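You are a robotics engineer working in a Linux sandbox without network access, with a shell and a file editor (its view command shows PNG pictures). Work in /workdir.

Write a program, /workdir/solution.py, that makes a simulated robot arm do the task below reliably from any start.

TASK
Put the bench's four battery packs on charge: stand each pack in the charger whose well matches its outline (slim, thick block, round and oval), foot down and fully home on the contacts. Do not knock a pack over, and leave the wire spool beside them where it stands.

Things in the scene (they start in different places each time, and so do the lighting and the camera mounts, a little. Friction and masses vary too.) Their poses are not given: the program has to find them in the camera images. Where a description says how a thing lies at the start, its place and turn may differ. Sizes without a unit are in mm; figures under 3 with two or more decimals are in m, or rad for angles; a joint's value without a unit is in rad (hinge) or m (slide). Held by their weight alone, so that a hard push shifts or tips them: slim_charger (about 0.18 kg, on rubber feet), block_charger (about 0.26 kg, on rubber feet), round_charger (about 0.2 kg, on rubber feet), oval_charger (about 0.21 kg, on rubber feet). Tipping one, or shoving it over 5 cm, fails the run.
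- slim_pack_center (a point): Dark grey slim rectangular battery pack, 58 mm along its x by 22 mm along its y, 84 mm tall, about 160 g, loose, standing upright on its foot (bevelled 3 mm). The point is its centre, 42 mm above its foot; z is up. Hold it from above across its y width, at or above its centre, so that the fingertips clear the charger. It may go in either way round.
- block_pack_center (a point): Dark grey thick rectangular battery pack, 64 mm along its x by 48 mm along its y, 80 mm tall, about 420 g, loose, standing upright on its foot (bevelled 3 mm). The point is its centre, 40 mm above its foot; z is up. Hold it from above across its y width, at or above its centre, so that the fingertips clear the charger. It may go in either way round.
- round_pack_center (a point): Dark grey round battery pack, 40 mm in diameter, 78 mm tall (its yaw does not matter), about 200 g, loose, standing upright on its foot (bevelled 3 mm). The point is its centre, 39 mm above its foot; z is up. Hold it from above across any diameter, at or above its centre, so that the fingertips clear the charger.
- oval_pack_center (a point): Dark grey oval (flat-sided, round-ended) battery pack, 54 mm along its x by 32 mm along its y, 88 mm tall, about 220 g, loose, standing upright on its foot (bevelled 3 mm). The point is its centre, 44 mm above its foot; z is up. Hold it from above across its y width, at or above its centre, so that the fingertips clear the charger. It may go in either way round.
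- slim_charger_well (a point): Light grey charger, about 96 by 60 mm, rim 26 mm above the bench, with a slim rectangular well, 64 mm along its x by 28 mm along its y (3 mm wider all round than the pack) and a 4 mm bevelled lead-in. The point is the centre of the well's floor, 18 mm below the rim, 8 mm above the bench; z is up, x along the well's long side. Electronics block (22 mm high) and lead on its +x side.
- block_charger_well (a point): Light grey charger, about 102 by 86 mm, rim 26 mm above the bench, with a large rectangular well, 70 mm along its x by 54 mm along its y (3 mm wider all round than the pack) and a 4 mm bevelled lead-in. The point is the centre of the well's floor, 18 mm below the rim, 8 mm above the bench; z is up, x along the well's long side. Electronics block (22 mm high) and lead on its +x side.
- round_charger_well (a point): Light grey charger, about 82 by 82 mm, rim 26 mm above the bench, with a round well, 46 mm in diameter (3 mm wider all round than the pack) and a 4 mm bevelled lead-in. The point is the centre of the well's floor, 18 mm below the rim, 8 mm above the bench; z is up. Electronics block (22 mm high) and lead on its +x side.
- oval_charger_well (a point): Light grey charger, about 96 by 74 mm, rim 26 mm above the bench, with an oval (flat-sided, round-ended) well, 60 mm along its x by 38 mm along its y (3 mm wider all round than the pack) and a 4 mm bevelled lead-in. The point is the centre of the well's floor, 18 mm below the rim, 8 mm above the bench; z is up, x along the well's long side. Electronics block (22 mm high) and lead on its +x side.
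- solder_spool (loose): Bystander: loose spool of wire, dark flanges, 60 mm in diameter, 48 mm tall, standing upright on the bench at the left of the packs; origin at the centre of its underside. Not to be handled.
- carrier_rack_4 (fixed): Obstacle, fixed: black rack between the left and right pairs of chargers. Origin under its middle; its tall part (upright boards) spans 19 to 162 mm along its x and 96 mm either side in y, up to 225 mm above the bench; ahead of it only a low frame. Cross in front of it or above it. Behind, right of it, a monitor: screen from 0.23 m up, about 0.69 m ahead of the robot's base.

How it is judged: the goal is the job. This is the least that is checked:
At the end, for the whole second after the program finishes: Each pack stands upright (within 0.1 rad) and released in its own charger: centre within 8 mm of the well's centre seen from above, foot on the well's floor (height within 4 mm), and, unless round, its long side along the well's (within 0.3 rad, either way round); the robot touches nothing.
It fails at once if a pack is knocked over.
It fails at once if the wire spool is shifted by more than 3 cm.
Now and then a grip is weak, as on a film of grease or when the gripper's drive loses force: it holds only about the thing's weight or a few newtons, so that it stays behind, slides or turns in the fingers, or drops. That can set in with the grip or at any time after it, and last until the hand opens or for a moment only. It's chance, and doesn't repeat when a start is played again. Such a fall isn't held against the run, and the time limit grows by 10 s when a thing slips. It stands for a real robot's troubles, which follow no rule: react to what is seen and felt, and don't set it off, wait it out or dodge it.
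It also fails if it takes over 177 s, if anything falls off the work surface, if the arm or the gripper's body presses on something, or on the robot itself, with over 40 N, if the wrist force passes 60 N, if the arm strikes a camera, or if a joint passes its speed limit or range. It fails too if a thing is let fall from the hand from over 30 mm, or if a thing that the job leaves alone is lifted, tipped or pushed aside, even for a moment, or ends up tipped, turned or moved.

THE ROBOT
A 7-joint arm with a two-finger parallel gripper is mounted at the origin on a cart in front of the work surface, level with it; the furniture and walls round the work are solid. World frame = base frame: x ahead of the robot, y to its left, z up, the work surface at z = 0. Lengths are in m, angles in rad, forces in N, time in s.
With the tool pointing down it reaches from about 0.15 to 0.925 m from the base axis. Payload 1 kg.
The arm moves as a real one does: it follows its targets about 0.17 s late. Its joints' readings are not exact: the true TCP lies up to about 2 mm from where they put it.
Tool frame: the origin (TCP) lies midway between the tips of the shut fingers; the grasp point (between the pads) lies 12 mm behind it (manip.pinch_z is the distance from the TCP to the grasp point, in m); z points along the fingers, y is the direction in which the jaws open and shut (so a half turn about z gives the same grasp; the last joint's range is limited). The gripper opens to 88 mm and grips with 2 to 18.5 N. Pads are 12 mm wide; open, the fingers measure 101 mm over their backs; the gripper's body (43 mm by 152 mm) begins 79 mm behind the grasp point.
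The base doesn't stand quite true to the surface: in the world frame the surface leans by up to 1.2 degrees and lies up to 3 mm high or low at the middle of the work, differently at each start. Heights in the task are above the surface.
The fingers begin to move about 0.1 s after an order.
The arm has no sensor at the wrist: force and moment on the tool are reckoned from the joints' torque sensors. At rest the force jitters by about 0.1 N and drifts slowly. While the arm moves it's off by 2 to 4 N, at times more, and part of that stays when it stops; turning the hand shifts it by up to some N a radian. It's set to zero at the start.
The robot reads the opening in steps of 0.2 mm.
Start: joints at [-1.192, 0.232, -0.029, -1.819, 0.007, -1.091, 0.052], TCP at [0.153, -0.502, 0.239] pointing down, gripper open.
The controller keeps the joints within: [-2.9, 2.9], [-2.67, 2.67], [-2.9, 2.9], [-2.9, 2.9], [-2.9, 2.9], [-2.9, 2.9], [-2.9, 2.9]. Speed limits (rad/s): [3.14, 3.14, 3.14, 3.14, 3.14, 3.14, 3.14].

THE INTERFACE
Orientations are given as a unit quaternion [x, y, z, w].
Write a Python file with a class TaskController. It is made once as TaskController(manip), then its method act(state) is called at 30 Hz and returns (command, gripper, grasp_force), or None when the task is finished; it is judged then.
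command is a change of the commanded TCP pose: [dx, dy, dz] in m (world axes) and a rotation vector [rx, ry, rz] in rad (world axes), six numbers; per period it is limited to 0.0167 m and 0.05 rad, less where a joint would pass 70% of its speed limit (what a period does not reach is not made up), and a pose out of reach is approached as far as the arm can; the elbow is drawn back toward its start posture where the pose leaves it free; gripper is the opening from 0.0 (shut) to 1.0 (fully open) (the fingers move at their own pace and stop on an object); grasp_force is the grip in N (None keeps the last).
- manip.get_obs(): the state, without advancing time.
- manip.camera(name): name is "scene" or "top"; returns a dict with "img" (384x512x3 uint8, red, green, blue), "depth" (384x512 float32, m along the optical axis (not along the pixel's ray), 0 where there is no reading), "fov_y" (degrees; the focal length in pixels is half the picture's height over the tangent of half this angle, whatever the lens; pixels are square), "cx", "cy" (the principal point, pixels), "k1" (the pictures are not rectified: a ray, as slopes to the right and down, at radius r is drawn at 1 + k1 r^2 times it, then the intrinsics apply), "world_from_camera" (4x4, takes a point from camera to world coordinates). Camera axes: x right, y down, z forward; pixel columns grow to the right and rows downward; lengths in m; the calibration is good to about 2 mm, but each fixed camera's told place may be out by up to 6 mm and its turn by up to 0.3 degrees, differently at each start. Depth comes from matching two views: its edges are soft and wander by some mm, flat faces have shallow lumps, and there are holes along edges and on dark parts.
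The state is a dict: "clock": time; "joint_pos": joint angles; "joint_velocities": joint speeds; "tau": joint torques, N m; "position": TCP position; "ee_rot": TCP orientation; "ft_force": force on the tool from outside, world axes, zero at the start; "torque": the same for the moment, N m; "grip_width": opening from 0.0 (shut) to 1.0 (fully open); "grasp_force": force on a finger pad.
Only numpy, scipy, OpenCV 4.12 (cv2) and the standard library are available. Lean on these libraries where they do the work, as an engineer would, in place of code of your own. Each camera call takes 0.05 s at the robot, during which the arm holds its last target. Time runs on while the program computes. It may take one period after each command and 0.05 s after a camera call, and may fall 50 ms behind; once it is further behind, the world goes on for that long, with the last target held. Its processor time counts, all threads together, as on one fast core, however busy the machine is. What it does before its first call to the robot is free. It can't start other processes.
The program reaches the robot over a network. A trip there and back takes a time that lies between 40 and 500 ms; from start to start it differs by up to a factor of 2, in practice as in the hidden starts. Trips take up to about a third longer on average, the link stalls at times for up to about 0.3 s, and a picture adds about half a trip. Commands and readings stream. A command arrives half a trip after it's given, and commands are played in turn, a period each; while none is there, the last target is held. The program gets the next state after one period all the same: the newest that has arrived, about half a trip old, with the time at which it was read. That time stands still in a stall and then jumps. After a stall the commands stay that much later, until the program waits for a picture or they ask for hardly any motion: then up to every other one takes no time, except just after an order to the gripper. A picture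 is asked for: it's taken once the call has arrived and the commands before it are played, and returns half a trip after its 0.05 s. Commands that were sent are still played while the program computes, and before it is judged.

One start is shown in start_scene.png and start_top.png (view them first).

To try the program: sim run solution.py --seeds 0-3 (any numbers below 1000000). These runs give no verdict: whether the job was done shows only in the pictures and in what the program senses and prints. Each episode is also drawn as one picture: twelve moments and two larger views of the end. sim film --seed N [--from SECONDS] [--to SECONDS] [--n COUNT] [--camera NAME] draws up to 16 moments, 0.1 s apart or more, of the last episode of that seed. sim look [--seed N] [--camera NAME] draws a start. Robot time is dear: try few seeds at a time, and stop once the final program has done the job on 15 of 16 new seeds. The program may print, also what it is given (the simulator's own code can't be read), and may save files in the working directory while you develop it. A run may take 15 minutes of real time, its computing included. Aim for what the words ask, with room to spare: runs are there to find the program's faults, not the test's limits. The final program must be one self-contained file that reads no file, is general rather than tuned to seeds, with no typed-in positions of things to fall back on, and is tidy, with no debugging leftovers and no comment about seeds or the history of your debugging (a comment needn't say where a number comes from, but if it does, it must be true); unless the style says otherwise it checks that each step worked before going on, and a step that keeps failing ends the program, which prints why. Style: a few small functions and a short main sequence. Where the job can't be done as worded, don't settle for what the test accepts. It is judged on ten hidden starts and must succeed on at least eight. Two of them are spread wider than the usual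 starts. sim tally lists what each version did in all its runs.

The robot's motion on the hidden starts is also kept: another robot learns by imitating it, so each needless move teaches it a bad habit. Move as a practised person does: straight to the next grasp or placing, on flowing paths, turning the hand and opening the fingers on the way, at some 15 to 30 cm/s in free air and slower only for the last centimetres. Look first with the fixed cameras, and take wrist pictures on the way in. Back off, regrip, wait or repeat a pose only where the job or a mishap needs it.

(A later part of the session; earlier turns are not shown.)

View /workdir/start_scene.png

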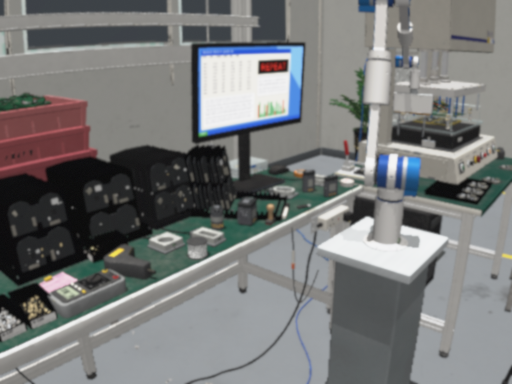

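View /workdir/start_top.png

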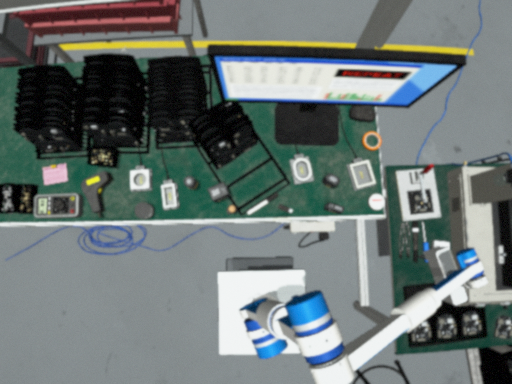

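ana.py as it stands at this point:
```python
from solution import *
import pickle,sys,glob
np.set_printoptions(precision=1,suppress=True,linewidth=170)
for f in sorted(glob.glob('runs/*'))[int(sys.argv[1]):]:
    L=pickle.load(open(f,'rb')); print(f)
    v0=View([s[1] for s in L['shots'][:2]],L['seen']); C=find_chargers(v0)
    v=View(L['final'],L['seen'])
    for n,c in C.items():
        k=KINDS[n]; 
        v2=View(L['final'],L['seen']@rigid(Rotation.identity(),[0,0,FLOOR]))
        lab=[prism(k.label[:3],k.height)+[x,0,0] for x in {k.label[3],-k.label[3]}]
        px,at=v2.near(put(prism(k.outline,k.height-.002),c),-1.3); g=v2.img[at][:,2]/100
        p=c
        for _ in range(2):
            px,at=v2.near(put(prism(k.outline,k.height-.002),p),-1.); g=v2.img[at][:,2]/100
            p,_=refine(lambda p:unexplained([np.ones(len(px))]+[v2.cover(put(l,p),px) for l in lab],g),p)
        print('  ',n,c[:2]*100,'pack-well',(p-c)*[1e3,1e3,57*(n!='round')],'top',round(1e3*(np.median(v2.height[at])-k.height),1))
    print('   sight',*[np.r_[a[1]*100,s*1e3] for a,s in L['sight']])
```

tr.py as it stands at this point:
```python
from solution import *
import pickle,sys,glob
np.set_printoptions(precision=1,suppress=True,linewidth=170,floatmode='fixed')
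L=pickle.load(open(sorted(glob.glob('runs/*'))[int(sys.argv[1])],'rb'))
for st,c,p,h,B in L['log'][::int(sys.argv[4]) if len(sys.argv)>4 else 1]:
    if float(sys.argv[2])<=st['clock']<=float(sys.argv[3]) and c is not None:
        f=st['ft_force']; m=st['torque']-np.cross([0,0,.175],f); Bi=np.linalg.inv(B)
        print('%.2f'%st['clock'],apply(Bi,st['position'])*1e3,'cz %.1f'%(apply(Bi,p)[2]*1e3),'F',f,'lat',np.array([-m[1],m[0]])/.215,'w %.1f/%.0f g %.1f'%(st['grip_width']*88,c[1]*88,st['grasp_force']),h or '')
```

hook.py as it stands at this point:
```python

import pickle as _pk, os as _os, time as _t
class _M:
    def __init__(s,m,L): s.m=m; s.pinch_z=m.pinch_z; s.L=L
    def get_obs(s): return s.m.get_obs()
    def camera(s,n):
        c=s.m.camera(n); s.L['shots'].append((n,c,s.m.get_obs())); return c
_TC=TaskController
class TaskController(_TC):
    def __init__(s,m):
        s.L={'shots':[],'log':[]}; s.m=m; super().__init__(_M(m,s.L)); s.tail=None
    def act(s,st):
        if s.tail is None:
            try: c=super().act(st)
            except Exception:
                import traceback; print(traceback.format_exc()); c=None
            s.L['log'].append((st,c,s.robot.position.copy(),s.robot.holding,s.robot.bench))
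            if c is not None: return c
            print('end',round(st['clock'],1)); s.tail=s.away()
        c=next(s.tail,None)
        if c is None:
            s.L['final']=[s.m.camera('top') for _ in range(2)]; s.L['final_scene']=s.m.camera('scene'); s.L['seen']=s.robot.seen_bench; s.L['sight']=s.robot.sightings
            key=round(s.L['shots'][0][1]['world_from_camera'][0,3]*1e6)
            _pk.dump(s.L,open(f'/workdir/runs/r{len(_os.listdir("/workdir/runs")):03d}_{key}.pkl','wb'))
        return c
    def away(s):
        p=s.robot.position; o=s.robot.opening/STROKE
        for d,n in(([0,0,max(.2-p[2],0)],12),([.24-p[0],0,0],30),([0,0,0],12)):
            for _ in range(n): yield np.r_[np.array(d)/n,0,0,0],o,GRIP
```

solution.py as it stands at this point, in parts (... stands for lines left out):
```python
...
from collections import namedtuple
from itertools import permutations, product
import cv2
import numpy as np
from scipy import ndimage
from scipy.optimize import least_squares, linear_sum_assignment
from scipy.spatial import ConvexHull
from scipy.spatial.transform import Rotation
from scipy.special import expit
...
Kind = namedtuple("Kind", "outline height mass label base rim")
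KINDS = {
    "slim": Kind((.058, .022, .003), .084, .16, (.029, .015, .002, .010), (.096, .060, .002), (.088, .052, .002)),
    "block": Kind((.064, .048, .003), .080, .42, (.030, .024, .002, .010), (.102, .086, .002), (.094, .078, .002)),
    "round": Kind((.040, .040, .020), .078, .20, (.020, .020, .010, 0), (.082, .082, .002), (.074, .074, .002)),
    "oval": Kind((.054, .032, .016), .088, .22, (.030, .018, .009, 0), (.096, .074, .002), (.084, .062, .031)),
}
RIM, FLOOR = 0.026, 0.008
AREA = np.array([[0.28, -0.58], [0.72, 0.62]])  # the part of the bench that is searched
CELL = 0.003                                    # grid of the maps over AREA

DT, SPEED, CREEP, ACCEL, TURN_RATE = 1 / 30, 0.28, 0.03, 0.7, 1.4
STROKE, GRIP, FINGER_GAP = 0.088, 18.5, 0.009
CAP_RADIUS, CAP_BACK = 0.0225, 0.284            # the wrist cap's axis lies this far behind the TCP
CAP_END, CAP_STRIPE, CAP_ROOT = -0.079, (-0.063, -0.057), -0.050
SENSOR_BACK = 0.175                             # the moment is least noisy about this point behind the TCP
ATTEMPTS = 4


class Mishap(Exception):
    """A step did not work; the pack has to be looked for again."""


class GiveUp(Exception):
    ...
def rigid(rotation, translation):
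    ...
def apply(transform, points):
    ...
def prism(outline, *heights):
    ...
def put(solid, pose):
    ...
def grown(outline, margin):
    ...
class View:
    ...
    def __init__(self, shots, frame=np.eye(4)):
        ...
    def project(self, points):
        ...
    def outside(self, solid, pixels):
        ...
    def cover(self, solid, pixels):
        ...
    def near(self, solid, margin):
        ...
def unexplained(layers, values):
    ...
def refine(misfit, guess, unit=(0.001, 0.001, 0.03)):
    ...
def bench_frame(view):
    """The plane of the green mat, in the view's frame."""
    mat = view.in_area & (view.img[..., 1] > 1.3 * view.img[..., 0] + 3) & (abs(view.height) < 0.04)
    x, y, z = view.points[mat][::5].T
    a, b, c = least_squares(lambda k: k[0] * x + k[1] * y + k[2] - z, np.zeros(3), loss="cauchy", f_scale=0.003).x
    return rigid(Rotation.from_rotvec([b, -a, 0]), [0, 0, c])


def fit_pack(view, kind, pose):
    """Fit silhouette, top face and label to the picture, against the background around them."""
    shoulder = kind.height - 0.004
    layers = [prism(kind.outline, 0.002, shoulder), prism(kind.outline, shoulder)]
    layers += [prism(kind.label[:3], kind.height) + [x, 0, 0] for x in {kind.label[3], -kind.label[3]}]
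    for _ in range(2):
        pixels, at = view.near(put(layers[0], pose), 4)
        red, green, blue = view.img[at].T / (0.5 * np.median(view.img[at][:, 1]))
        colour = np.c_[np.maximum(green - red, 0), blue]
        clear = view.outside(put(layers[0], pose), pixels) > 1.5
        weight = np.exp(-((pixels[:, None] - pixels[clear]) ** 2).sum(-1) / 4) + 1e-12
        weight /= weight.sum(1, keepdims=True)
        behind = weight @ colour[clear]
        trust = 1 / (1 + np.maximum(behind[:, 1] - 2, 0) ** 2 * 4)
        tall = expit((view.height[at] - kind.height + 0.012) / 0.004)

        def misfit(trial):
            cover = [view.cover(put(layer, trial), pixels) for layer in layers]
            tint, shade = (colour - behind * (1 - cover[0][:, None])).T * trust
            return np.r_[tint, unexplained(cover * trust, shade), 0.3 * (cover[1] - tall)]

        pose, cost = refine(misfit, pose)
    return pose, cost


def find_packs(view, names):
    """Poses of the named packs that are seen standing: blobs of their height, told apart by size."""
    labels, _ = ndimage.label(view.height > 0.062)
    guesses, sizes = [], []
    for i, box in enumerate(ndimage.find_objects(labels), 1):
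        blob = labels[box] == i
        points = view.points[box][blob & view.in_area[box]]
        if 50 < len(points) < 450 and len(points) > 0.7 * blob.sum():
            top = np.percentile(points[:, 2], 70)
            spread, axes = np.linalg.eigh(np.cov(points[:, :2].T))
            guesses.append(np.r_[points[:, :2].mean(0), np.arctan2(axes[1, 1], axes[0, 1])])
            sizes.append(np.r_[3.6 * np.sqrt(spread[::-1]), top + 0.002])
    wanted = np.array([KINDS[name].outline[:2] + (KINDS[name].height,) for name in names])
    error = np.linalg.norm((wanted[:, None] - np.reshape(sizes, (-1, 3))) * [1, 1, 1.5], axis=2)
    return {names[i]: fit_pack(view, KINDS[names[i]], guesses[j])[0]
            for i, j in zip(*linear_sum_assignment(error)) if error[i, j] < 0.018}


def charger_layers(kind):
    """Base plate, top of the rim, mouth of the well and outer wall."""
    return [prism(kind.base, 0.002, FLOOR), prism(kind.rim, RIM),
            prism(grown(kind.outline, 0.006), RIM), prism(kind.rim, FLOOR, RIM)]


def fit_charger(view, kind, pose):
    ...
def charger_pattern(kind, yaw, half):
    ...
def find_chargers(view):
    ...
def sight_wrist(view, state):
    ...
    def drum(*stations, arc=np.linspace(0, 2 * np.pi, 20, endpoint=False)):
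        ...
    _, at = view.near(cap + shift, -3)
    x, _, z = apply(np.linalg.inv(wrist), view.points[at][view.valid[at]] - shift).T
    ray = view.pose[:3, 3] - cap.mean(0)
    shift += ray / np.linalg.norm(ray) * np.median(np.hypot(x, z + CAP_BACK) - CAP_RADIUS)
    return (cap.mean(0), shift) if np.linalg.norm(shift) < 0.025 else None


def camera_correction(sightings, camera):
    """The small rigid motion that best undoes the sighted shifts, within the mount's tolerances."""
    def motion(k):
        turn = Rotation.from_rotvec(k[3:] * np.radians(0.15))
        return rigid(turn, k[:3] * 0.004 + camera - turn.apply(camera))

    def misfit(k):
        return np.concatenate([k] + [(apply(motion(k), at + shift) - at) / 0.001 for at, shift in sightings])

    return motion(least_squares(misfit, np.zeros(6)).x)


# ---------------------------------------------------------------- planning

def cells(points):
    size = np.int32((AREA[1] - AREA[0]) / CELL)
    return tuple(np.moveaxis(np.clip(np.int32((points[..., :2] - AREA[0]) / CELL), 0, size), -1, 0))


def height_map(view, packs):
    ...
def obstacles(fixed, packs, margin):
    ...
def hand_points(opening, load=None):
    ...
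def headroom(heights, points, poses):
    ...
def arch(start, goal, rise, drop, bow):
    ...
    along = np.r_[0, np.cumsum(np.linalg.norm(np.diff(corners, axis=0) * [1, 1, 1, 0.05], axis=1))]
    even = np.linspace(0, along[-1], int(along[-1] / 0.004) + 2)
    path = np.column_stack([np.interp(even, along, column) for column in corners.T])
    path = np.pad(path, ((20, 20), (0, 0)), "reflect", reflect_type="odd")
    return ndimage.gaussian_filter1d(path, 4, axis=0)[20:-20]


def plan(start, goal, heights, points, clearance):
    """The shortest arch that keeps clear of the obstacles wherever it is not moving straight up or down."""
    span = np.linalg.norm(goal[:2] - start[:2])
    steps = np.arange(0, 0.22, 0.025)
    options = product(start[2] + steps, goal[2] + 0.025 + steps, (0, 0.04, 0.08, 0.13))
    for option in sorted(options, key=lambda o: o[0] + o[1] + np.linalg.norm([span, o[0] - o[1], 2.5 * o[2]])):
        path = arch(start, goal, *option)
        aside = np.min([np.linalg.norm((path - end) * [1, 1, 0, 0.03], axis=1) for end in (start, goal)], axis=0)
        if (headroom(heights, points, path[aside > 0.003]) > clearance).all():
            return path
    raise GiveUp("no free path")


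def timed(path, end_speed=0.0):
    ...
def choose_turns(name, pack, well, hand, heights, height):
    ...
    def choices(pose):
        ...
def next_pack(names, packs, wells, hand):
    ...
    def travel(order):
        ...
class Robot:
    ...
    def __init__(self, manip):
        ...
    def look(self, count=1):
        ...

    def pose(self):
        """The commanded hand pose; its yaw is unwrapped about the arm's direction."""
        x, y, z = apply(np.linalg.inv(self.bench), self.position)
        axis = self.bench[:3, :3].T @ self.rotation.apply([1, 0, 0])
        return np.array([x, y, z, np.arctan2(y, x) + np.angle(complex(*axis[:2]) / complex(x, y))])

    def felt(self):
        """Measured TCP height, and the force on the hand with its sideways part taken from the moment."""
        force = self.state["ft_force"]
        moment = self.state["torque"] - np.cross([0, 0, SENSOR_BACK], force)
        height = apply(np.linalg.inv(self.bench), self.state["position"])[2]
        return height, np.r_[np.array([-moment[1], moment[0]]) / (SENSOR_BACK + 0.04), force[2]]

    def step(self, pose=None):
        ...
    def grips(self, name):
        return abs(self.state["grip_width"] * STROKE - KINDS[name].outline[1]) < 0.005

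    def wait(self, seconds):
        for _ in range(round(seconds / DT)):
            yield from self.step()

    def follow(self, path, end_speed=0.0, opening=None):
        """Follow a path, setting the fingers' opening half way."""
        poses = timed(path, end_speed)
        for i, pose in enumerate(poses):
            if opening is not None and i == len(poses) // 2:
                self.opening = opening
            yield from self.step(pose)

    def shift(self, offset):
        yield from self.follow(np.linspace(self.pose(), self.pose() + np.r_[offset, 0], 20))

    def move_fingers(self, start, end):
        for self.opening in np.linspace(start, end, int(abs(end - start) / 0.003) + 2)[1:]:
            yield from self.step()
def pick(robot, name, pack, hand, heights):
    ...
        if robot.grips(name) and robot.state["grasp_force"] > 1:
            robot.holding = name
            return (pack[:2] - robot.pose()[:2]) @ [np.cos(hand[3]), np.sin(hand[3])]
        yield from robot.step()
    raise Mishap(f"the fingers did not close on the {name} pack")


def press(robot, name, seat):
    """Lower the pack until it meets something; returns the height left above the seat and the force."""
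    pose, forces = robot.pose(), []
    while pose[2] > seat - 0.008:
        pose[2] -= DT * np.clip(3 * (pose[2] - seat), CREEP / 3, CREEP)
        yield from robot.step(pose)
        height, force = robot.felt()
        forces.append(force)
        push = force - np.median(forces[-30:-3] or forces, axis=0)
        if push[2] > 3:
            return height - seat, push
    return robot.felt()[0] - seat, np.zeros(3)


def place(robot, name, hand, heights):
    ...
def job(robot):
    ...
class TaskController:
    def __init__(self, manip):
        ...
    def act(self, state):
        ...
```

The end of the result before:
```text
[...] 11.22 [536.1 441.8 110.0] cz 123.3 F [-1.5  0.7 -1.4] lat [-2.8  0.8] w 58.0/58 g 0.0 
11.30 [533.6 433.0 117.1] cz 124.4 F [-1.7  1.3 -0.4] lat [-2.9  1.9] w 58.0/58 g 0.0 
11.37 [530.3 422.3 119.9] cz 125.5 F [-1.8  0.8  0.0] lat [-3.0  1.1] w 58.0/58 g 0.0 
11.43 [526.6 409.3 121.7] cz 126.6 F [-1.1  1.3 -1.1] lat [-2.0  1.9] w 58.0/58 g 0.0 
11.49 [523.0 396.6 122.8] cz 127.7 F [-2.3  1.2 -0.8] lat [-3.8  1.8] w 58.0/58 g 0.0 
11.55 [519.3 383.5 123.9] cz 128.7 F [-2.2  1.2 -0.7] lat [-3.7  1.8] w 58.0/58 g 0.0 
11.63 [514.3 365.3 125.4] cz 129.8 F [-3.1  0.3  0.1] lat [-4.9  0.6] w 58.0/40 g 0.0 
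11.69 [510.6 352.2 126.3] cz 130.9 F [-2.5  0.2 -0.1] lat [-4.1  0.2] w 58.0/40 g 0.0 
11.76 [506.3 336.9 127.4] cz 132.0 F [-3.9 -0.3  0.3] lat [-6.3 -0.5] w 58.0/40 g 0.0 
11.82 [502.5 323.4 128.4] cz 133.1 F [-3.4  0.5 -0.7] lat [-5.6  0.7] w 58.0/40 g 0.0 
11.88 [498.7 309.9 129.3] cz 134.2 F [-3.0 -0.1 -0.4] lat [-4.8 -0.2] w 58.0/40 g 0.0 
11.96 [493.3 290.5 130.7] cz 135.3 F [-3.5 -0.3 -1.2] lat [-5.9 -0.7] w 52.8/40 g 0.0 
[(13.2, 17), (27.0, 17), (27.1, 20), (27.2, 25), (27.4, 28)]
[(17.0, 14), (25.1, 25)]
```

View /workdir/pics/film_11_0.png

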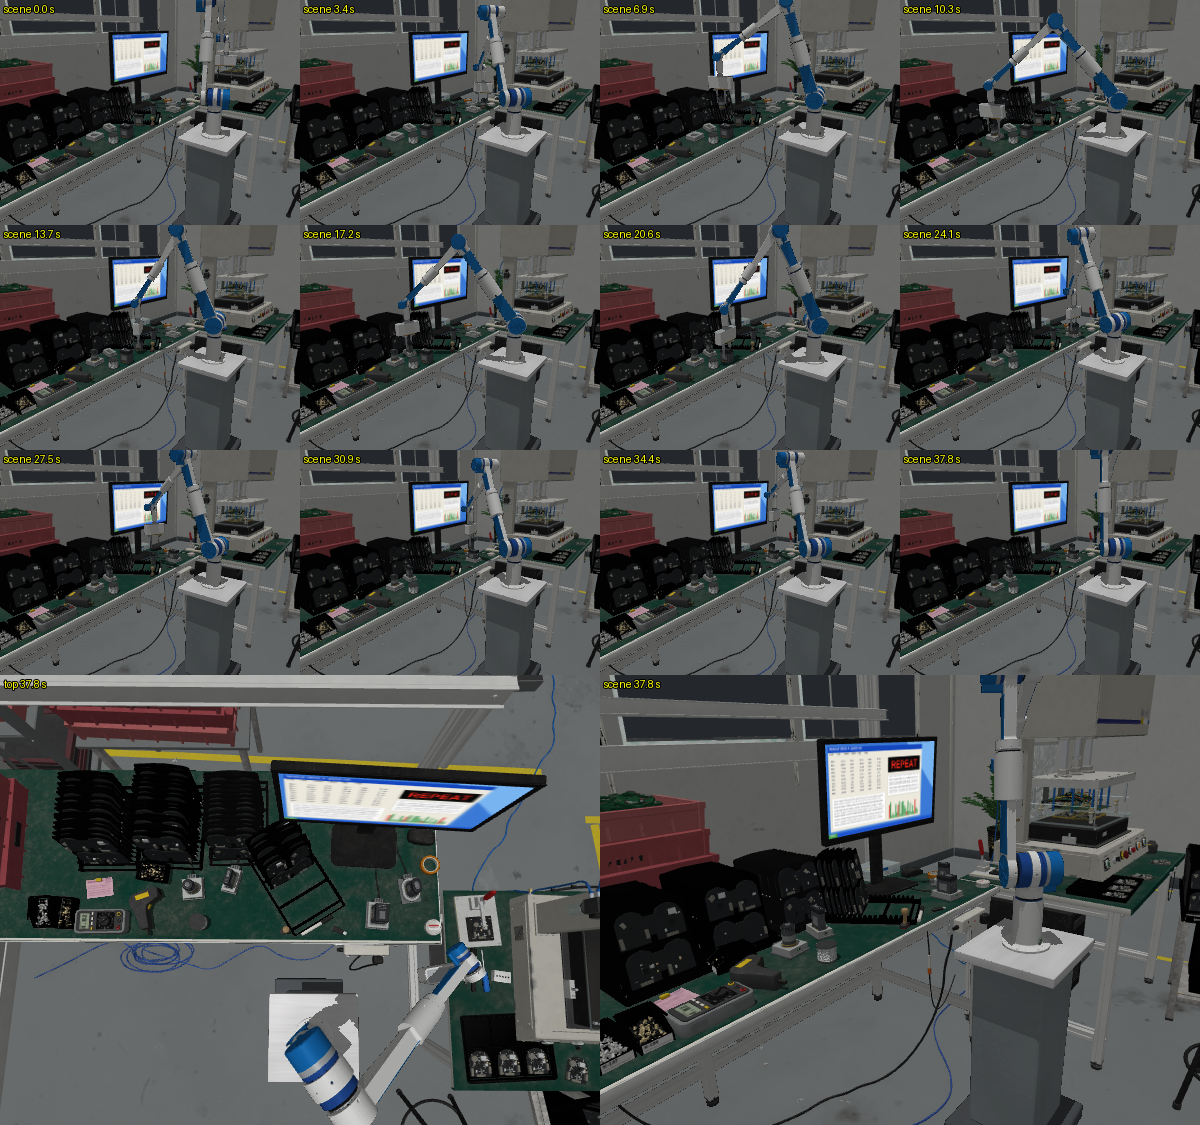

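```bash
cd /workdir; sed -i 's/np.cross(\[0,0,.175\],f)/np.cross([0,0,-.175],f)/; s/np.array(\[-m\[1\],m\[0\]\])\/.215/m*1e3/' tr.py; python3 tr.py 0 26.6 29 1; echo; python3 tr.py 1 24.7 25.6 1
cat > cal.py <<'E'
from solution import *
import pickle,sys,glob
np.set_printoptions(precision=1,suppress=True,linewidth=170,floatmode='fixed')
def corr(sightings,camera):
    def motion(k):
        M=Rotation.from_rotvec(k[3:6]*np.radians(.15)).as_matrix()@np.diag(1+.003*k[6]+.003*k[7]*np.array([1,1,0]))
        T=np.eye(4);T[:3,:3]=M;T[:3,3]=k[:3]*.004+camera-M@camera; return T
    f=least_squares(lambda k:np.concatenate([k]+[(apply(motion(k),a+s)-a)/.001 for a,s in sightings]),np.zeros(8))
    return motion(f.x),f
for f in sorted(glob.glob('runs/*')):
    L=pickle.load(open(f,'rb')); cam=L['shots'][0][1]['world_from_camera'][:3,3]
    T,ft=corr(L['sight'],cam); print(f,ft.x); print(ft.fun[8:].reshape(-1,3).T)
    for y in(-.35,0,.4):
        p=np.array([.5,y,.02]); print(y,(apply(T,p)-p)*1e3,(apply(camera_correction(L['sight'],cam),p)-p)*1e3)
    print('mid',apply(T@L['seen'],np.array([.45,0,0]))*1e3)
E
python3 cal.py
```

```text
26.61 [520.7 458.3  67.3] cz 54.4 F [ 1.6  3.0 -1.1] lat [-451.1  229.0  283.2] w 21.9/0 g 18.4 slim
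26.63 [520.8 458.4  66.6] cz 53.6 F [ 1.4  3.0 -1.0] lat [-468.1  184.8  280.1] w 21.9/0 g 18.4 slim
26.67 [520.9 458.5  65.7] cz 53.0 F [ 1.7  2.6 -0.7] lat [-422.7  217.6  266.1] w 21.9/0 g 18.4 slim
26.72 [521.0 458.6  64.2] cz 52.4 F [ 1.5  3.0 -0.7] lat [-484.7  184.2  270.8] w 21.9/0 g 18.4 slim
26.72 [521.0 458.6  64.2] cz 51.8 F [ 1.5  3.0 -0.7] lat [-484.7  184.2  270.8] w 21.9/0 g 18.4 slim
26.75 [521.1 458.8  63.3] cz 51.4 F [ 1.2  2.5 -0.8] lat [-382.8  148.2  221.0] w 21.9/0 g 18.4 slim
26.80 [521.3 459.0  61.8] cz 50.9 F [ 1.5  2.5 -0.4] lat [-395.8  165.2  246.2] w 21.9/0 g 18.4 slim
26.80 [521.3 459.0  61.8] cz 50.5 F [ 1.5  2.5 -0.4] lat [-395.8  165.2  246.2] w 21.9/0 g 18.4 slim
26.80 [521.3 459.0  61.8] cz 50.2 F [ 1.5  2.5 -0.4] lat [-395.8  165.2  246.2] w 21.9/0 g 18.4 slim
26.80 [521.3 459.0  61.8] cz 49.9 F [ 1.5  2.5 -0.4] lat [-395.8  165.2  246.2] w 21.9/0 g 18.4 slim
26.93 [521.6 459.1  60.6] cz 50.4 F [-2.2  0.0 13.2] lat [-402.7  299.4  287.8] w 21.9/0 g 18.4 slim
26.98 [521.7 459.1  60.5] cz 51.3 F [-3.6 -0.8 16.7] lat [-400.7  322.1  281.0] w 21.9/0 g 18.4 slim
27.01 [521.7 459.1  60.5] cz 53.2 F [-4.1 -1.0 17.7] lat [-421.9  340.9  304.4] w 21.9/0 g 18.4 slim
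27.03 [521.7 459.1  60.5] cz 55.7 F [-4.4 -1.3 18.4] lat [-442.2  346.9  304.9] w 21.9/0 g 18.4 slim
27.07 [521.7 459.1  60.5] cz 58.8 F [-4.6 -1.7 19.0] lat [-430.9  362.5  302.0] w 21.9/0 g 18.4 slim
27.11 [521.7 459.1  60.5] cz 61.3 F [-5.0 -2.1 19.5] lat [-418.9  371.4  297.4] w 21.9/0 g 18.4 slim
27.15 [521.8 459.1  60.4] cz 63.1 F [-5.4 -2.5 20.6] lat [-399.3  370.4  271.4] w 21.9/0 g 18.4 slim
27.18 [521.8 459.1  60.4] cz 64.1 F [-5.9 -2.7 22.1] lat [-393.9  372.6  279.8] w 21.9/0 g 18.4 slim
27.22 [521.9 459.1  60.4] cz 64.6 F [-6.1 -3.0 23.2] lat [-377.3  401.5  256.0] w 21.9/0 g 18.4 slim
27.24 [521.9 459.1  60.3] cz 63.6 F [-6.4 -3.1 24.1] lat [-414.8  374.3  263.4] w 21.9/0 g 18.5 slim
27.28 [522.0 459.1  60.3] cz 62.6 F [-7.0 -3.5 25.1] lat [-401.5  390.1  256.6] w 21.9/0 g 18.5 slim
27.32 [522.1 459.2  60.3] cz 61.6 F [-7.3 -3.8 25.7] lat [-434.8  362.7  221.4] w 21.9/0 g 18.5 slim
27.34 [522.1 459.2  60.3] cz 60.6 F [-7.6 -3.9 26.7] lat [-429.2  407.4  253.7] w 21.9/0 g 18.5 slim
27.38 [522.1 459.2  60.3] cz 59.6 F [-7.6 -3.9 26.3] lat [-438.6  381.5  255.3] w 21.9/0 g 18.5 slim
27.42 [522.1 459.1  60.3] cz 58.6 F [-7.1 -3.5 25.7] lat [-420.9  388.4  246.7] w 21.9/0 g 18.5 slim
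27.44 [522.1 459.1  60.3] cz 57.6 F [-6.9 -3.3 25.3] lat [-439.9  361.0  248.7] w 21.9/0 g 18.5 slim
27.48 [522.0 459.1  60.3] cz 56.6 F [-5.4 -2.7 20.3] lat [-407.1  367.6  215.0] w 21.9/0 g 18.5 slim
27.51 [521.9 459.1  60.5] cz 55.7 F [-3.3 -1.2 12.5] lat [-421.0  342.1  220.7] w 21.9/0 g 18.5 slim
27.55 [521.7 459.0  60.7] cz 54.8 F [0.4 1.6 4.2] lat [-395.5  243.8  216.4] w 21.9/0 g 18.5 slim
27.57 [521.6 459.0  60.8] cz 54.0 F [1.5 2.6 1.1] lat [-387.8  162.4  231.8] w 21.9/0 g 18.5 slim
27.62 [520.3 458.3  60.9] cz 53.3 F [ 1.5  2.9 -1.3] lat [-421.0  229.2  276.8] w 21.9/0 g 18.5 slim
27.64 [519.4 457.8  61.0] cz 52.7 F [ 1.6  3.1 -1.6] lat [-474.6  276.9  316.7] w 21.9/0 g 18.5 slim
27.68 [518.7 457.4  61.2] cz 52.1 F [ 1.7  2.9 -1.2] lat [-439.7  269.0  295.2] w 21.9/0 g 18.5 slim
27.71 [518.3 457.2  61.4] cz 51.6 F [ 1.9  3.2 -1.0] lat [-495.5  286.4  320.5] w 21.9/0 g 18.5 slim
27.75 [518.1 457.0  61.3] cz 51.2 F [ 1.9  3.4 -1.0] lat [-515.9  254.1  307.4] w 21.9/0 g 18.5 slim
27.78 [517.9 456.8  61.2] cz 50.8 F [ 1.9  3.4 -0.9] lat [-521.7  244.6  316.8] w 21.9/0 g 18.5 slim
27.82 [517.9 456.7  61.1] cz 50.4 F [ 1.9  3.4 -0.9] lat [-530.9  268.7  327.0] w 21.9/0 g 18.5 slim
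27.84 [518.0 456.7  61.0] cz 50.1 F [ 1.9  3.5 -0.9] lat [-537.2  256.2  329.1] w 21.9/0 g 18.5 slim
27.88 [518.1 456.7  60.7] cz 49.7 F [ 2.0  3.6 -1.0] lat [-551.4  276.6  348.9] w 21.9/0 g 18.5 slim
27.91 [518.2 456.8  60.1] cz 49.4 F [ 2.0  3.7 -1.2] lat [-556.8  289.4  352.2] w 21.9/0 g 18.5 slim
27.95 [518.2 456.8  59.1] cz 49.1 F [ 1.7  3.8 -1.1] lat [-576.4  245.4  345.9] w 21.9/0 g 18.5 slim
27.98 [518.2 456.8  58.4] cz 48.7 F [ 1.6  3.8 -0.8] lat [-579.8  201.6  339.5] w 21.9/0 g 18.5 slim
28.02 [518.1 456.7  57.2] cz 48.4 F [ 1.9  3.5 -0.5] lat [-539.8  217.9  328.4] w 21.9/0 g 18.5 slim
28.05 [518.1 456.7  56.2] cz 48.1 F [ 2.2  3.2 -0.8] lat [-495.1  293.3  304.7] w 21.9/0 g 18.5 slim
28.07 [518.0 456.6  55.5] cz 47.7 F [ 2.1  3.2 -0.8] lat [-499.7  273.8  323.6] w 21.9/0 g 18.5 slim
28.09 [518.0 456.6  55.1] cz 47.4 F [ 2.3  3.3 -0.8] lat [-511.1  316.6  330.9] w 21.9/0 g 18.5 slim
28.13 [518.0 456.6  54.1] cz 47.1 F [ 2.3  3.4 -0.8] lat [-520.0  300.8  337.2] w 21.9/0 g 18.5 slim
28.17 [518.0 456.6  53.4] cz 46.7 F [ 2.3  3.3 -1.1] lat [-502.9  317.2  318.8] w 21.9/0 g 18.5 slim
28.22 [518.0 456.6  52.5] cz 46.4 F [ 2.5  3.5 -1.4] lat [-523.9  388.0  341.3] w 21.9/0 g 18.5 slim
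28.23 [518.0 456.6  52.2] cz 46.1 F [ 2.6  3.2 -1.5] lat [-472.1  399.2  333.8] w 21.9/0 g 18.5 slim
28.27 [518.0 456.6  51.7] cz 45.7 F [ 2.4  3.2 -1.1] lat [-478.7  354.8  320.3] w 21.9/0 g 18.5 slim
28.31 [518.0 456.6  51.2] cz 45.4 F [ 2.5  3.3 -1.2] lat [-491.0  364.8  340.4] w 21.9/0 g 18.5 slim
28.35 [518.0 456.6  50.7] cz 45.1 F [ 2.6  3.1 -1.0] lat [-463.2  371.1  322.6] w 21.9/0 g 18.5 slim
28.35 [518.0 456.6  50.7] cz 44.7 F [ 2.6  3.1 -1.0] lat [-463.2  371.1  322.6] w 21.9/0 g 18.5 slim
28.42 [518.1 456.6  50.0] cz 44.4 F [ 2.4  2.6 -1.1] lat [-399.1  345.8  275.1] w 21.9/0 g 18.5 slim
28.45 [518.1 456.6  49.7] cz 44.1 F [ 2.3  2.6 -1.0] lat [-404.9  333.4  274.5] w 21.9/0 g 18.5 slim
28.48 [518.1 456.6  49.4] cz 43.7 F [ 2.5  2.6 -0.8] lat [-414.0  338.0  290.6] w 21.9/0 g 18.5 slim
28.51 [518.1 456.6  49.1] cz 43.4 F [ 2.3  2.7 -0.9] lat [-423.7  318.3  291.5] w 21.9/0 g 18.5 slim
28.55 [518.1 456.6  48.7] cz 43.1 F [ 2.1  2.7 -1.1] lat [-405.3  301.3  279.7] w 21.9/0 g 18.5 slim
28.58 [518.1 456.6  48.3] cz 42.7 F [ 2.3  2.7 -1.2] lat [-418.3  322.3  289.2] w 21.9/0 g 18.5 slim
28.62 [518.0 456.6  48.0] cz 42.4 F [1.5 2.8 1.0] lat [-415.2  324.2  308.5] w 21.9/0 g 18.5 slim
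28.65 [518.0 456.7  47.9] cz 42.4 F [1.1 2.5 3.0] lat [-461.1  300.3  280.5] w 21.9/25 g 18.5 
28.68 [518.0 456.7  47.9] cz 42.4 F [1.1 2.1 2.9] lat [-474.1  314.1  267.3] w 21.9/28 g 18.5 
28.70 [518.0 456.7  47.9] cz 42.4 F [0.7 2.0 3.6] lat [-479.6  329.2  279.9] w 21.9/31 g 18.5 
28.75 [518.0 456.7  47.9] cz 42.4 F [-0.2  1.5  6.0] lat [-506.8  342.7  280.6] w 21.9/34 g 18.5 
28.77 [518.0 456.7  47.9] cz 42.4 F [-0.6  1.2  7.2] lat [-517.4  323.5  273.5] w 21.9/37 g 18.5 
28.82 [518.0 456.7  47.9] cz 42.4 F [-1.0  0.9  8.7] lat [-541.3  350.7  267.9] w 21.9/40 g 18.5 
28.85 [518.0 457.5  48.5] cz 44.3 F [-1.4  0.8  9.6] lat [-553.6  346.8  277.2] w 21.9/40 g 18.5 

24.73 [ 435.2 -234.4   46.8] cz 40.8 F [-5.4 -1.5 -3.3] lat [ 26.9 -39.7 216.9] w 47.8/0 g 18.5 block
24.76 [ 435.2 -234.4   46.4] cz 40.5 F [-5.4 -1.4 -3.5] lat [ 12.6 -20.4 212.6] w 47.8/0 g 18.5 block
24.78 [ 435.2 -234.4   46.2] cz 40.1 F [-5.4 -1.2 -3.4] lat [ 19.2 -26.8 227.3] w 47.8/0 g 18.5 block
24.82 [ 435.2 -234.4   45.7] cz 39.8 F [-5.1 -1.4 -3.6] lat [ 12.8 -16.5 211.5] w 47.8/0 g 18.5 block
24.85 [ 435.2 -234.4   45.5] cz 39.5 F [-5.2 -1.6 -3.5] lat [ 26.5 -13.8 229.3] w 47.8/0 g 18.5 block
24.88 [ 435.2 -234.4   45.2] cz 39.1 F [-5.5 -1.5 -3.5] lat [  7.4  -2.3 224.4] w 47.8/0 g 18.5 block
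24.93 [ 435.2 -234.4   44.8] cz 39.1 F [-5.9 -1.0  0.8] lat [153.1 -21.3 237.6] w 47.8/51 g 18.5 
24.94 [ 435.2 -234.4   44.8] cz 39.1 F [-6.3 -0.8  2.3] lat [137.0 -25.9 236.5] w 47.8/53 g 18.5 
24.99 [ 435.2 -234.5   44.8] cz 39.1 F [-7.7  0.3  6.8] lat [287.3 -37.4 256.6] w 47.8/56 g 18.5 
25.02 [ 435.2 -234.5   44.7] cz 39.1 F [-8.4  0.9  9.7] lat [338.9 -33.5 274.6] w 47.8/58 g 18.5 
25.05 [ 435.2 -234.5   44.7] cz 39.1 F [-9.2  1.5 13.6] lat [426.7 -38.4 286.2] w 47.8/61 g 18.5 
25.08 [ 435.2 -234.5   44.7] cz 39.1 F [-10.2   2.4  16.7] lat [467.9 -51.1 280.5] w 47.8/63 g 18.5 
25.12 [ 435.2 -234.5   44.6] cz 39.1 F [-11.0   3.0  20.0] lat [550.0 -67.0 304.2] w 47.8/66 g 18.5 
25.14 [ 435.3 -234.9   45.3] cz 41.0 F [-11.5   3.4  21.4] lat [562.6 -64.1 303.9] w 47.8/66 g 18.5 
runs/r000_299515.pkl [ 0.5 -0.0 -0.0 -2.2 -0.0  1.1 -1.1 -1.2]
[[-1.2  0.1  1.1 -0.4  0.3  0.7  0.5 -1.3  0.0]
 [ 0.9  0.8 -1.1 -0.9 -0.5  1.0  0.5 -1.3  0.6]
 [-0.2  1.3 -0.9 -0.2 -1.9 -0.5 -0.3  1.1  1.6]]
-0.35 [ 2.0 -4.4  6.3] [ 2.2 -7.0  5.4]
0 [ 1.0 -6.8  4.4] [ 1.2 -7.0  3.3]
0.4 [-0.2 -9.5  2.1] [ 0.0 -7.0  1.0]
mid [451.3  -7.0  -1.7]
runs/r001_277792.pkl [-0.7  0.4 -1.4 -0.7  0.7  2.2  0.4 -0.8]
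[[-0.8 -0.0 -0.3  0.6 -0.3  0.2 -0.8  2.2 -0.6]
 [ 1.2 -0.8  0.8  0.9  0.2 -1.2 -0.2 -0.6 -0.4]
 [-0.4 -0.2  0.8 -1.8  0.8  1.7  2.8 -4.2  0.8]]
-0.35 [-3.5  0.9 -6.6] [-3.6  0.3 -6.2]
0 [-5.5  0.4 -7.2] [-5.6  0.3 -6.9]
0.4 [-7.8 -0.2 -7.9] [-7.8  0.3 -7.6]
mid [444.5   0.1   0.5]
```

```bash
cd /workdir; python3 - <<'E'
import re
s=open('solution.py').read()
def sub(a,b):
    global s
    assert s.count(a)==1,a
    s=s.replace(a,b)
def between(a,b,new):
    global s
    i=s.index(a); j=s.index(b,i) if b else len(s)
    s=s[:i]+new+s[j:]
sub("SENSOR_BACK = 0.175                             # the moment is least noisy about this point behind the TCP","SENSOR_BACK = 0.178                             # the moment is given about this point behind the TCP")
between("def camera_correction","# ---------------------------------------------------------------- planning",'''def camera_correction(sightings, camera):
    """The small shift, turn and stretch about the camera that best undo the sighted shifts."""
    def motion(k):
        linear = Rotation.from_rotvec(k[3:6] * np.radians(0.17)).as_matrix() * (1 + 0.003 * (k[6] + k[7] * np.array([1, 1, 0])))
        return np.block([[linear, (k[:3] * 0.004 + camera - linear @ camera)[:, None]], [0, 0, 0, 1]])

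    def misfit(k):
        return np.concatenate([k] + [(apply(motion(k), at + shift) - at) / [0.001, 0.001, 0.0015] for at, shift in sightings])

    return motion(least_squares(misfit, np.zeros(8)).x)


''')
between("def find_packs","def charger_layers",'''def find_packs(view, names, wells):
    """The named packs that are seen standing: blobs of their height, told apart by size."""
    labels, _ = ndimage.label(view.height > 0.062)
    guesses, sizes = [], []
    for i, box in enumerate(ndimage.find_objects(labels), 1):
        blob = labels[box] == i
        points = view.points[box][blob & view.in_area[box]]
        if 50 < len(points) < 450 and len(points) > 0.7 * blob.sum():
            top = np.percentile(points[:, 2], 70)
            points = points[points[:, 2] > top - 0.02]
            spread, axes = np.linalg.eigh(np.cov(points[:, :2].T))
            centre = points[:, :2].mean(0)
            foot = FLOOR * any(np.linalg.norm(centre - well[:2]) < 0.025 for well in wells.values())
            guesses.append((np.r_[centre, np.arctan2(axes[1, 1], axes[0, 1])], foot))
            sizes.append(np.r_[3.6 * np.sqrt(spread[::-1]), top + 0.002 - foot])
    wanted = np.array([KINDS[name].outline[:2] + (KINDS[name].height,) for name in names])
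    error = np.linalg.norm((wanted[:, None] - np.reshape(sizes, (-1, 3))) * [1, 1, 1.5], axis=2)
    return {names[i]: fit_pack(view, KINDS[names[i]], *guesses[j])
            for i, j in zip(*linear_sum_assignment(error)) if error[i, j] < 0.02}


''')
sub("def fit_pack(view, kind, pose):","def fit_pack(view, kind, pose, foot):")
sub("""    shoulder = kind.height - 0.004
    layers = [prism(kind.outline, 0.002, shoulder), prism(kind.outline, shoulder)]
    layers += [prism(kind.label[:3], kind.height) +""","""    top = foot + kind.height
    layers = [prism(kind.outline, RIM if foot else 0.002, top - 0.004), prism(kind.outline, top - 0.004)]
    layers += [prism(kind.label[:3], top) +""")
sub("view.height[at] - kind.height + 0.012","view.height[at] - top + 0.012")
sub("""        pose, cost = refine(misfit, pose)
    return pose, cost""","""        pose, _ = refine(misfit, pose)
    return pose""")
sub("def plan(start, goal, heights, points, clearance):","def plan(start, goal, heights, points, clearance, least_x=0.0):")
sub("if (headroom(heights, points, path[aside > 0.003]) > clearance).all():","if path[:, 0].min() > least_x and (headroom(heights, points, path[aside > 0.003]) > clearance).all():")
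sub("product(start[2] + steps, goal","product(max(start[2], 0.11) + steps, goal")
between("    def felt(self):","    def step(",'''    def height(self):
        return apply(np.linalg.inv(self.bench), self.state["position"])[2]

''')
between("    def follow(","    def shift(",'''    def follow(self, path, end_speed=0.0, opening=None):
        """Follow a path, setting the fingers' opening once they have left the start behind."""
        for pose in timed(path, end_speed):
            if opening is not None and np.linalg.norm(pose[:2] - path[0, :2]) > 0.01:
                self.opening = opening
            yield from self.step(pose)

''')
between("def press(",None,'''def press(robot, seat):
    """Lower the held pack until it meets something; returns the height left above the seat and
    where under the pack, seen from the TCP, the contact is."""
    pose, readings = robot.pose(), []
    while pose[2] > seat - 0.009:
        pose[2] -= DT * np.clip(3 * (pose[2] - seat), CREEP / 3, CREEP)
        yield from robot.step(pose)
        readings.append(np.r_[robot.state["ft_force"], robot.state["torque"]])
        free = np.median(readings[-30:-3] or readings, axis=0)
        if readings[-1][2] - free[2] > 3:
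            break
    pose[2] = robot.height()
    if pose[2] - seat < SEATED:
        yield from robot.step(pose - [0, 0, 0.001, 0])
        return pose[2] - seat, None
    readings = []
    for _ in range(6):
        yield from robot.step(pose)
        readings.append(np.r_[robot.state["ft_force"], robot.state["torque"]] - free)
    force, moment = np.split(np.mean(readings, axis=0), 2)
    lever = SENSOR_BACK + seat - FLOOR
    return pose[2] - seat, (np.array([-moment[1], moment[0]]) - lever * force[:2]) / max(force[2], 1)


def place(robot, name, hand, heights):
    """Carry the held pack to the hand pose that seats it, and let go."""
    kind, start = KINDS[name], robot.pose()
    points = hand_points(kind.outline[1], prism(kind.outline, FLOOR - hand[2]))
    above = hand + [0, 0, RIM - FLOOR + 0.008, 0]
    yield from robot.follow(plan(start, above, heights, points, 0.02, min(start[0], hand[0], 0.39) - 0.003), CREEP)
    before = np.inf
    for _ in range(ATTEMPTS):
        left, contact = yield from press(robot, hand[2])
        print(round(robot.state["clock"], 1), name, "left", round(left * 1e3, 1), contact)
        if contact is None or abs(left - before) < 0.001:
            break
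        before, turn = left, np.exp(1j * hand[3])
        local = complex(*contact) / turn
        away = -turn * complex(local.real / kind.outline[0] ** 2, local.imag / kind.outline[1] ** 2)
        yield from robot.shift([0, 0, 0.003])
        yield from robot.shift([0.003 * away.real / abs(away), 0.003 * away.imag / abs(away), 0])
    robot.holding = None
    yield from robot.move_fingers(kind.outline[1], kind.outline[1] + 2 * FINGER_GAP)
    robot.look()


def transfer(robot, name, packs, wells, fixed):
    height = KINDS[name].height / 2 + 0.008 - robot.manip.pinch_z
    others = obstacles(fixed, {n: pose for n, pose in packs.items() if n != name}, 0.015)
    pick_yaw, place_yaw = choose_turns(name, packs[name], wells[name], robot.pose(), others, height)
    grasp = np.r_[packs[name][:2], height, pick_yaw]
    offset = yield from pick(robot, name, packs[name], grasp, obstacles(fixed, packs, 0.015))
    seat = put(np.array([-offset, 0, robot.height() + FLOOR]), np.r_[wells[name][:2], place_yaw])
    yield from place(robot, name, np.r_[seat, place_yaw], others)
    packs[name] = wells[name]


def withdraw(robot):
    """Up and back, out of the top camera's way."""
    start = robot.pose()
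    goal = np.r_[0.26, start[1], max(start[2], 0.16), start[3]]
    yield from robot.follow(arch(start, goal, goal[2], goal[2], 0))
    yield from robot.wait(0.3)


def job(robot):
    view = robot.look(2)
    wells = find_chargers(view)
    for _ in range(ATTEMPTS + 1):
        packs = find_packs(view, list(KINDS), wells)
        print({n: ((packs[n] - wells[n])[:2] * 1e3).round(1).tolist() for n in packs})
        if len(packs) + len(wells) < 2 * len(KINDS):
            raise GiveUp(f"only found packs {list(packs)} and chargers {list(wells)}")
        todo = [name for name in KINDS if np.linalg.norm(packs[name][:2] - wells[name][:2]) > 0.008]
        if not todo:
            return
        fixed = height_map(view, packs)
        try:
            while todo:
                name = next_pack(todo, packs, wells, robot.pose())
                yield from transfer(robot, name, packs, wells, fixed)
                todo.remove(name)
        except Mishap as mishap:
            print(round(robot.state["clock"], 1), mishap)
            robot.opening = STROKE
            yield from robot.wait(0.5)
        yield from withdraw(robot)
        view = robot.look(2)


class TaskController:
    def __init__(self, manip):
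        self.robot = Robot(manip)
        self.script, self.started = job(self.robot), False

    def act(self, state):
        try:
            command, self.started = self.script.send(state if self.started else None), True
            return command
        except StopIteration:
            return None
        except GiveUp as reason:
            print("Stopped:", reason)
            return None
''')
sub("ATTEMPTS = 4","SEATED = 0.006\nATTEMPTS = 4")
open('solution.py','w').write(s)
h=open('hook.py').read()
h=h.replace("s.tail=s.away()","s.tail=iter(())").replace("s.L['final']=[s.m.camera('top') for _ in range(2)]","s.L['final']=[x[1] for x in s.L['shots'][-2:]]")
open('hook.py','w').write(h)
E
cat solution.py hook.py > dev.py; sim run dev.py --seeds 2-7; python3 ana.py 2
```

```text
seed 2: ran (38.12 s, 1.44 s of it while the program computed)
  peaks (forces smoothed over 0.04 s; joint_speed as a share of its limit): {'wrist_N': 30.38, 'joint_speed': 0.48}
  printed:
    {'slim': [92.0, 91.6], 'block': [16.1, -800.3], 'round': [-190.6, 92.2], 'oval': [3.9, 554.5]}
    7.4 round left 0.2 None
    15.8 block left 10.0 [0.00378827 0.0178495 ]
    17.6 block left -2.5 None
    24.2 slim left 0.9 None
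    32.9 oval left 1.6 None
    {'slim': [1.4, 3.3], 'block': [-2.2, -1.4], 'round': [2.4, -0.1], 'oval': [-0.7, 0.3]}
    end 35.8
seed 3: ran (35.99 s, 1.28 s of it while the program computed)
  peaks (forces smoothed over 0.04 s; joint_speed as a share of its limit): {'wrist_N': 21.64, 'joint_speed': 0.49}
  printed:
    {'slim': [-112.8, 339.9], 'block': [-113.6, 159.5], 'round': [-43.8, -765.0], 'oval': [-94.1, -70.9]}
    6.9 block left 13.7 [ 0.01340158 -0.02299913]
    7.9 block left 13.4 [ 0.0054856  -0.02107033]
    15.8 round left 12.7 [-0.13148996 -0.02455461]
    16.9 round left 12.1 [ 0.1618744  -0.02689231]
    23.6 oval left 1.0 None
    30.8 slim left 0.3 None
    {'slim': [-2.1, 2.2], 'block': [-3.5, 6.9], 'round': [-2.9, 1.2], 'oval': [-3.3, 0.6]}
    end 33.7
seed 4: ran (41.02 s, 1.22 s of it while the program computed)
  peaks (forces smoothed over 0.04 s; joint_speed as a share of its limit): {'wrist_N': 29.55, 'joint_speed': 0.43}
  printed:
    {'slim': [-81.6, 727.5], 'block': [-148.3, -654.6], 'round': [-42.9, -540.8], 'oval': [-8.7, 485.4]}
    8.6 round left 0.1 None
    16.6 oval left 9.0 [0.03972643 0.0140366 ]
    17.6 oval left 9.3 [-0.04860099 -0.03995208]
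    26.4 block left 0.3 None
    35.5 slim left 1.2 None
    {'slim': [-2.2, 1.3], 'block': [-3.4, -0.8], 'round': [-2.6, -2.5], 'oval': [-3.1, -0.6]}
    end 38.3
seed 5: stopped at 10.04 s: the arm or the gripper's body pressed on something with over 40 N (gripper body/arm wrist3 on carrier_rack_4_c0) (10.04 s, 0.71 s of it while the program computed)
  peaks (forces smoothed over 0.04 s; joint_speed as a share of its limit): {'wrist_N': 42.42, 'joint_speed': 0.49}
  printed:
    {'slim': [-113.0, -502.0], 'block': [-64.1, -314.8], 'round': [-128.8, 347.2], 'oval': [-3.2, 147.9]}
    8.4 slim left 0.4 None
seed 6: ran (34.61 s, 1.24 s of it while the program computed)
  peaks (forces smoothed over 0.04 s; joint_speed as a share of its limit): {'wrist_N': 20.78, 'joint_speed': 0.39}
  printed:
    {'slim': [-76.0, 67.1], 'block': [-120.3, -114.9], 'round': [-147.7, 41.2], 'oval': [-83.9, -244.5]}
    6.9 round left 0.4 None
    14.1 slim left 0.6 None
    21.3 oval left 8.9 [-0.02856441  0.04726254]
    22.9 oval left 0.4 None
    29.2 block left 0.7 None
    {'slim': [-3.1, 2.2], 'block': [-1.4, -0.9], 'round': [0.1, 3.4], 'oval': [-1.5, -2.0]}
    end 32.0
seed 7: ran (31.15 s, 1.23 s of it while the program computed)
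  peaks (forces smoothed over 0.04 s; joint_speed as a share of its limit): {'wrist_N': 17.62, 'joint_speed': 0.42}
  printed:
    {'slim': [-73.5, 109.9], 'block': [-96.7, -96.1], 'round': [-170.8, 325.7], 'oval': [-79.6, -741.5]}
    6.2 slim left 13.3 [0.03372235 0.000997  ]
    7.2 slim left 12.8 [0.03615137 0.00148512]
    15.5 oval left 6.7 [-0.00908957  0.01882186]
    17.1 oval left -0.7 None
    23.5 block left 0.1 None
    26.9 the round pack slipped out of the hand
    {'slim': [-9.2, 2.9], 'block': [-1.6, 1.0], 'round': [-171.1, 325.2], 'oval': [-6.1, -1.3]}
    Stopped: no free path
    end 28.8
seed 2 drawn, picture: /workdir/pics/film_17_2.png
seed 3 drawn, picture: /workdir/pics/film_17_3.png
seed 4 drawn, picture: /workdir/pics/film_17_4.png
seed 5 drawn, picture: /workdir/pics/film_17_5.png
seed 6 drawn, picture: /workdir/pics/film_17_6.png
seed 7 drawn, picture: /workdir/pics/film_17_7.png
6 run
runs/r002_251366.pkl
   slim [ 55.3 -20.1] pack-well [1.7 0.5 1.9] top -5.0
   block [ 50.3 -42.8] pack-well [ 0.6  5.2 -0.6] top -1.9
   round [48.8 43.3] pack-well [-2.   3.6 -0. ] top -2.3
   oval [51.4 32.1] pack-well [-3.2  0.5  3. ] top -3.1
   sight [-48.   -0.3  -6.2   2.8] [-20.4   1.9  -7.2  -0.9] [-36.8   4.   -8.1   2.5] [-27.3   2.7  -8.2   0. ] [48.   2.7 -2.   0.5] [30.   1.  -2.7  0.9] [37.7  2.3 -2.   0. ] [20.5  2.  -3.3 -3.6] [-13.4   2.6  -5.8   2.5] [-14.3  -1.3  -4.3   0.8]
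runs/r003_295160.pkl
   slim [ 49.8 -30.6] pack-well [ 1.3 -0.  -2.1] top -6.5
   block [52.8 41.9] pack-well [-1.2 -0.5 -1.8] top -1.9
   round [43.3 19. ] pack-well [-0.9 -0.3  0. ] top -2.2
   oval [ 51.5 -18.7] pack-well [-2.5 -1.2 -3.7] top -5.9
   sight [-48.   -8.1   0.9  -4.5] [-29.7  -3.7  -1.8  -4.5] [24.4 -1.8  2.9 -6.8] [34.6  0.   2.3 -3.7] [-12.6  -4.4  -1.   -5.3] [-18.2  -5.   -0.9  -3.4] [46.4 -0.6  3.3 -6.2] [46.6 -1.4  2.3 -4.7] [-25.   -4.   -2.4  -4.2] [-26.   -6.8   0.3  -4.2]
runs/r004_258513.pkl
   slim [43.2 23. ] pack-well [ -6.7 -15.1   6.9] top -10.8
   block [43.5 50.3] pack-well [-1.7 -0.5 -1.6] top -1.7
   round [ 56.2 -33.6] pack-well [ 3.  -0.5 -0. ] top -0.7
   oval [ 50.7 -13.7] pack-well [0.  1.3 0. ] top -4.3
   sight [-48.    1.5   1.    4.8] [-19.3   3.7  -0.5   7.3] [-28.5   5.5  -1.5   5.8] [-24.4   3.3  -1.1   4.7] [53.1  6.2  2.5  5.3] [36.4  7.3  2.3  7.7] [28.   7.1  1.6  6.4] [45.2  6.3 -0.1  8.3] [-8.2  3.6  0.2  9.4] [-8.7 -0.1  0.1  5.6]
runs/r005_281195.pkl
   slim [ 46.9 -23.9] pack-well [-0.5  2.  12.4] top -9.9
   block [52.7 43.2] pack-well [ 0.5 -1.   3.6] top -1.6
   round [ 53.6 -36.1] pack-well [2.4 1.  0. ] top -1.9
   oval [54.3 31.6] pack-well [-1.  -1.7 -5.9] top -3.4
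   sight [-48.   -0.6  -2.7   4. ] [-26.3   1.9  -4.1   5.8] [-30.2   2.8  -4.    4.8] [-10.6   2.1  -3.7   2.8] [-17.7   2.4  -3.8   3.6] [13.7  1.7 -0.9  3.5] [36.7  1.2  0.   5. ] [36.4  0.6 -0.5  3.6] [48.   0.8  0.6  3. ] [46.2 -0.5 -1.7  2. ]
runs/r006_265777.pkl
   slim [ 51.4 -41.1] pack-well [-1.2  1.4  2.8] top -21.3
   block [51.7 28.5] pack-well [-0.1  1.  -0.3] top -2.8
   round [53.9 -6.3] pack-well [-9.9  1.1  0. ] top -68.3
   oval [46.3 41.1] pack-well [-6.6 -0.5 -0.5] top -0.9
   sight [-48.   -0.5  -1.9   0.3] [-24.9   3.4  -3.2   2.6] [-36.3   3.8  -3.3   1.5] [-28.5   2.5  -3.1   3.6] [44.6 -0.6 -0.2  5.3] [24.2  1.5  0.5  1.7] [33.3  2.3  1.4  3.2] [30.7  2.5 -0.9  5.6] [27.6 -1.3 -2.9  1.3]
```

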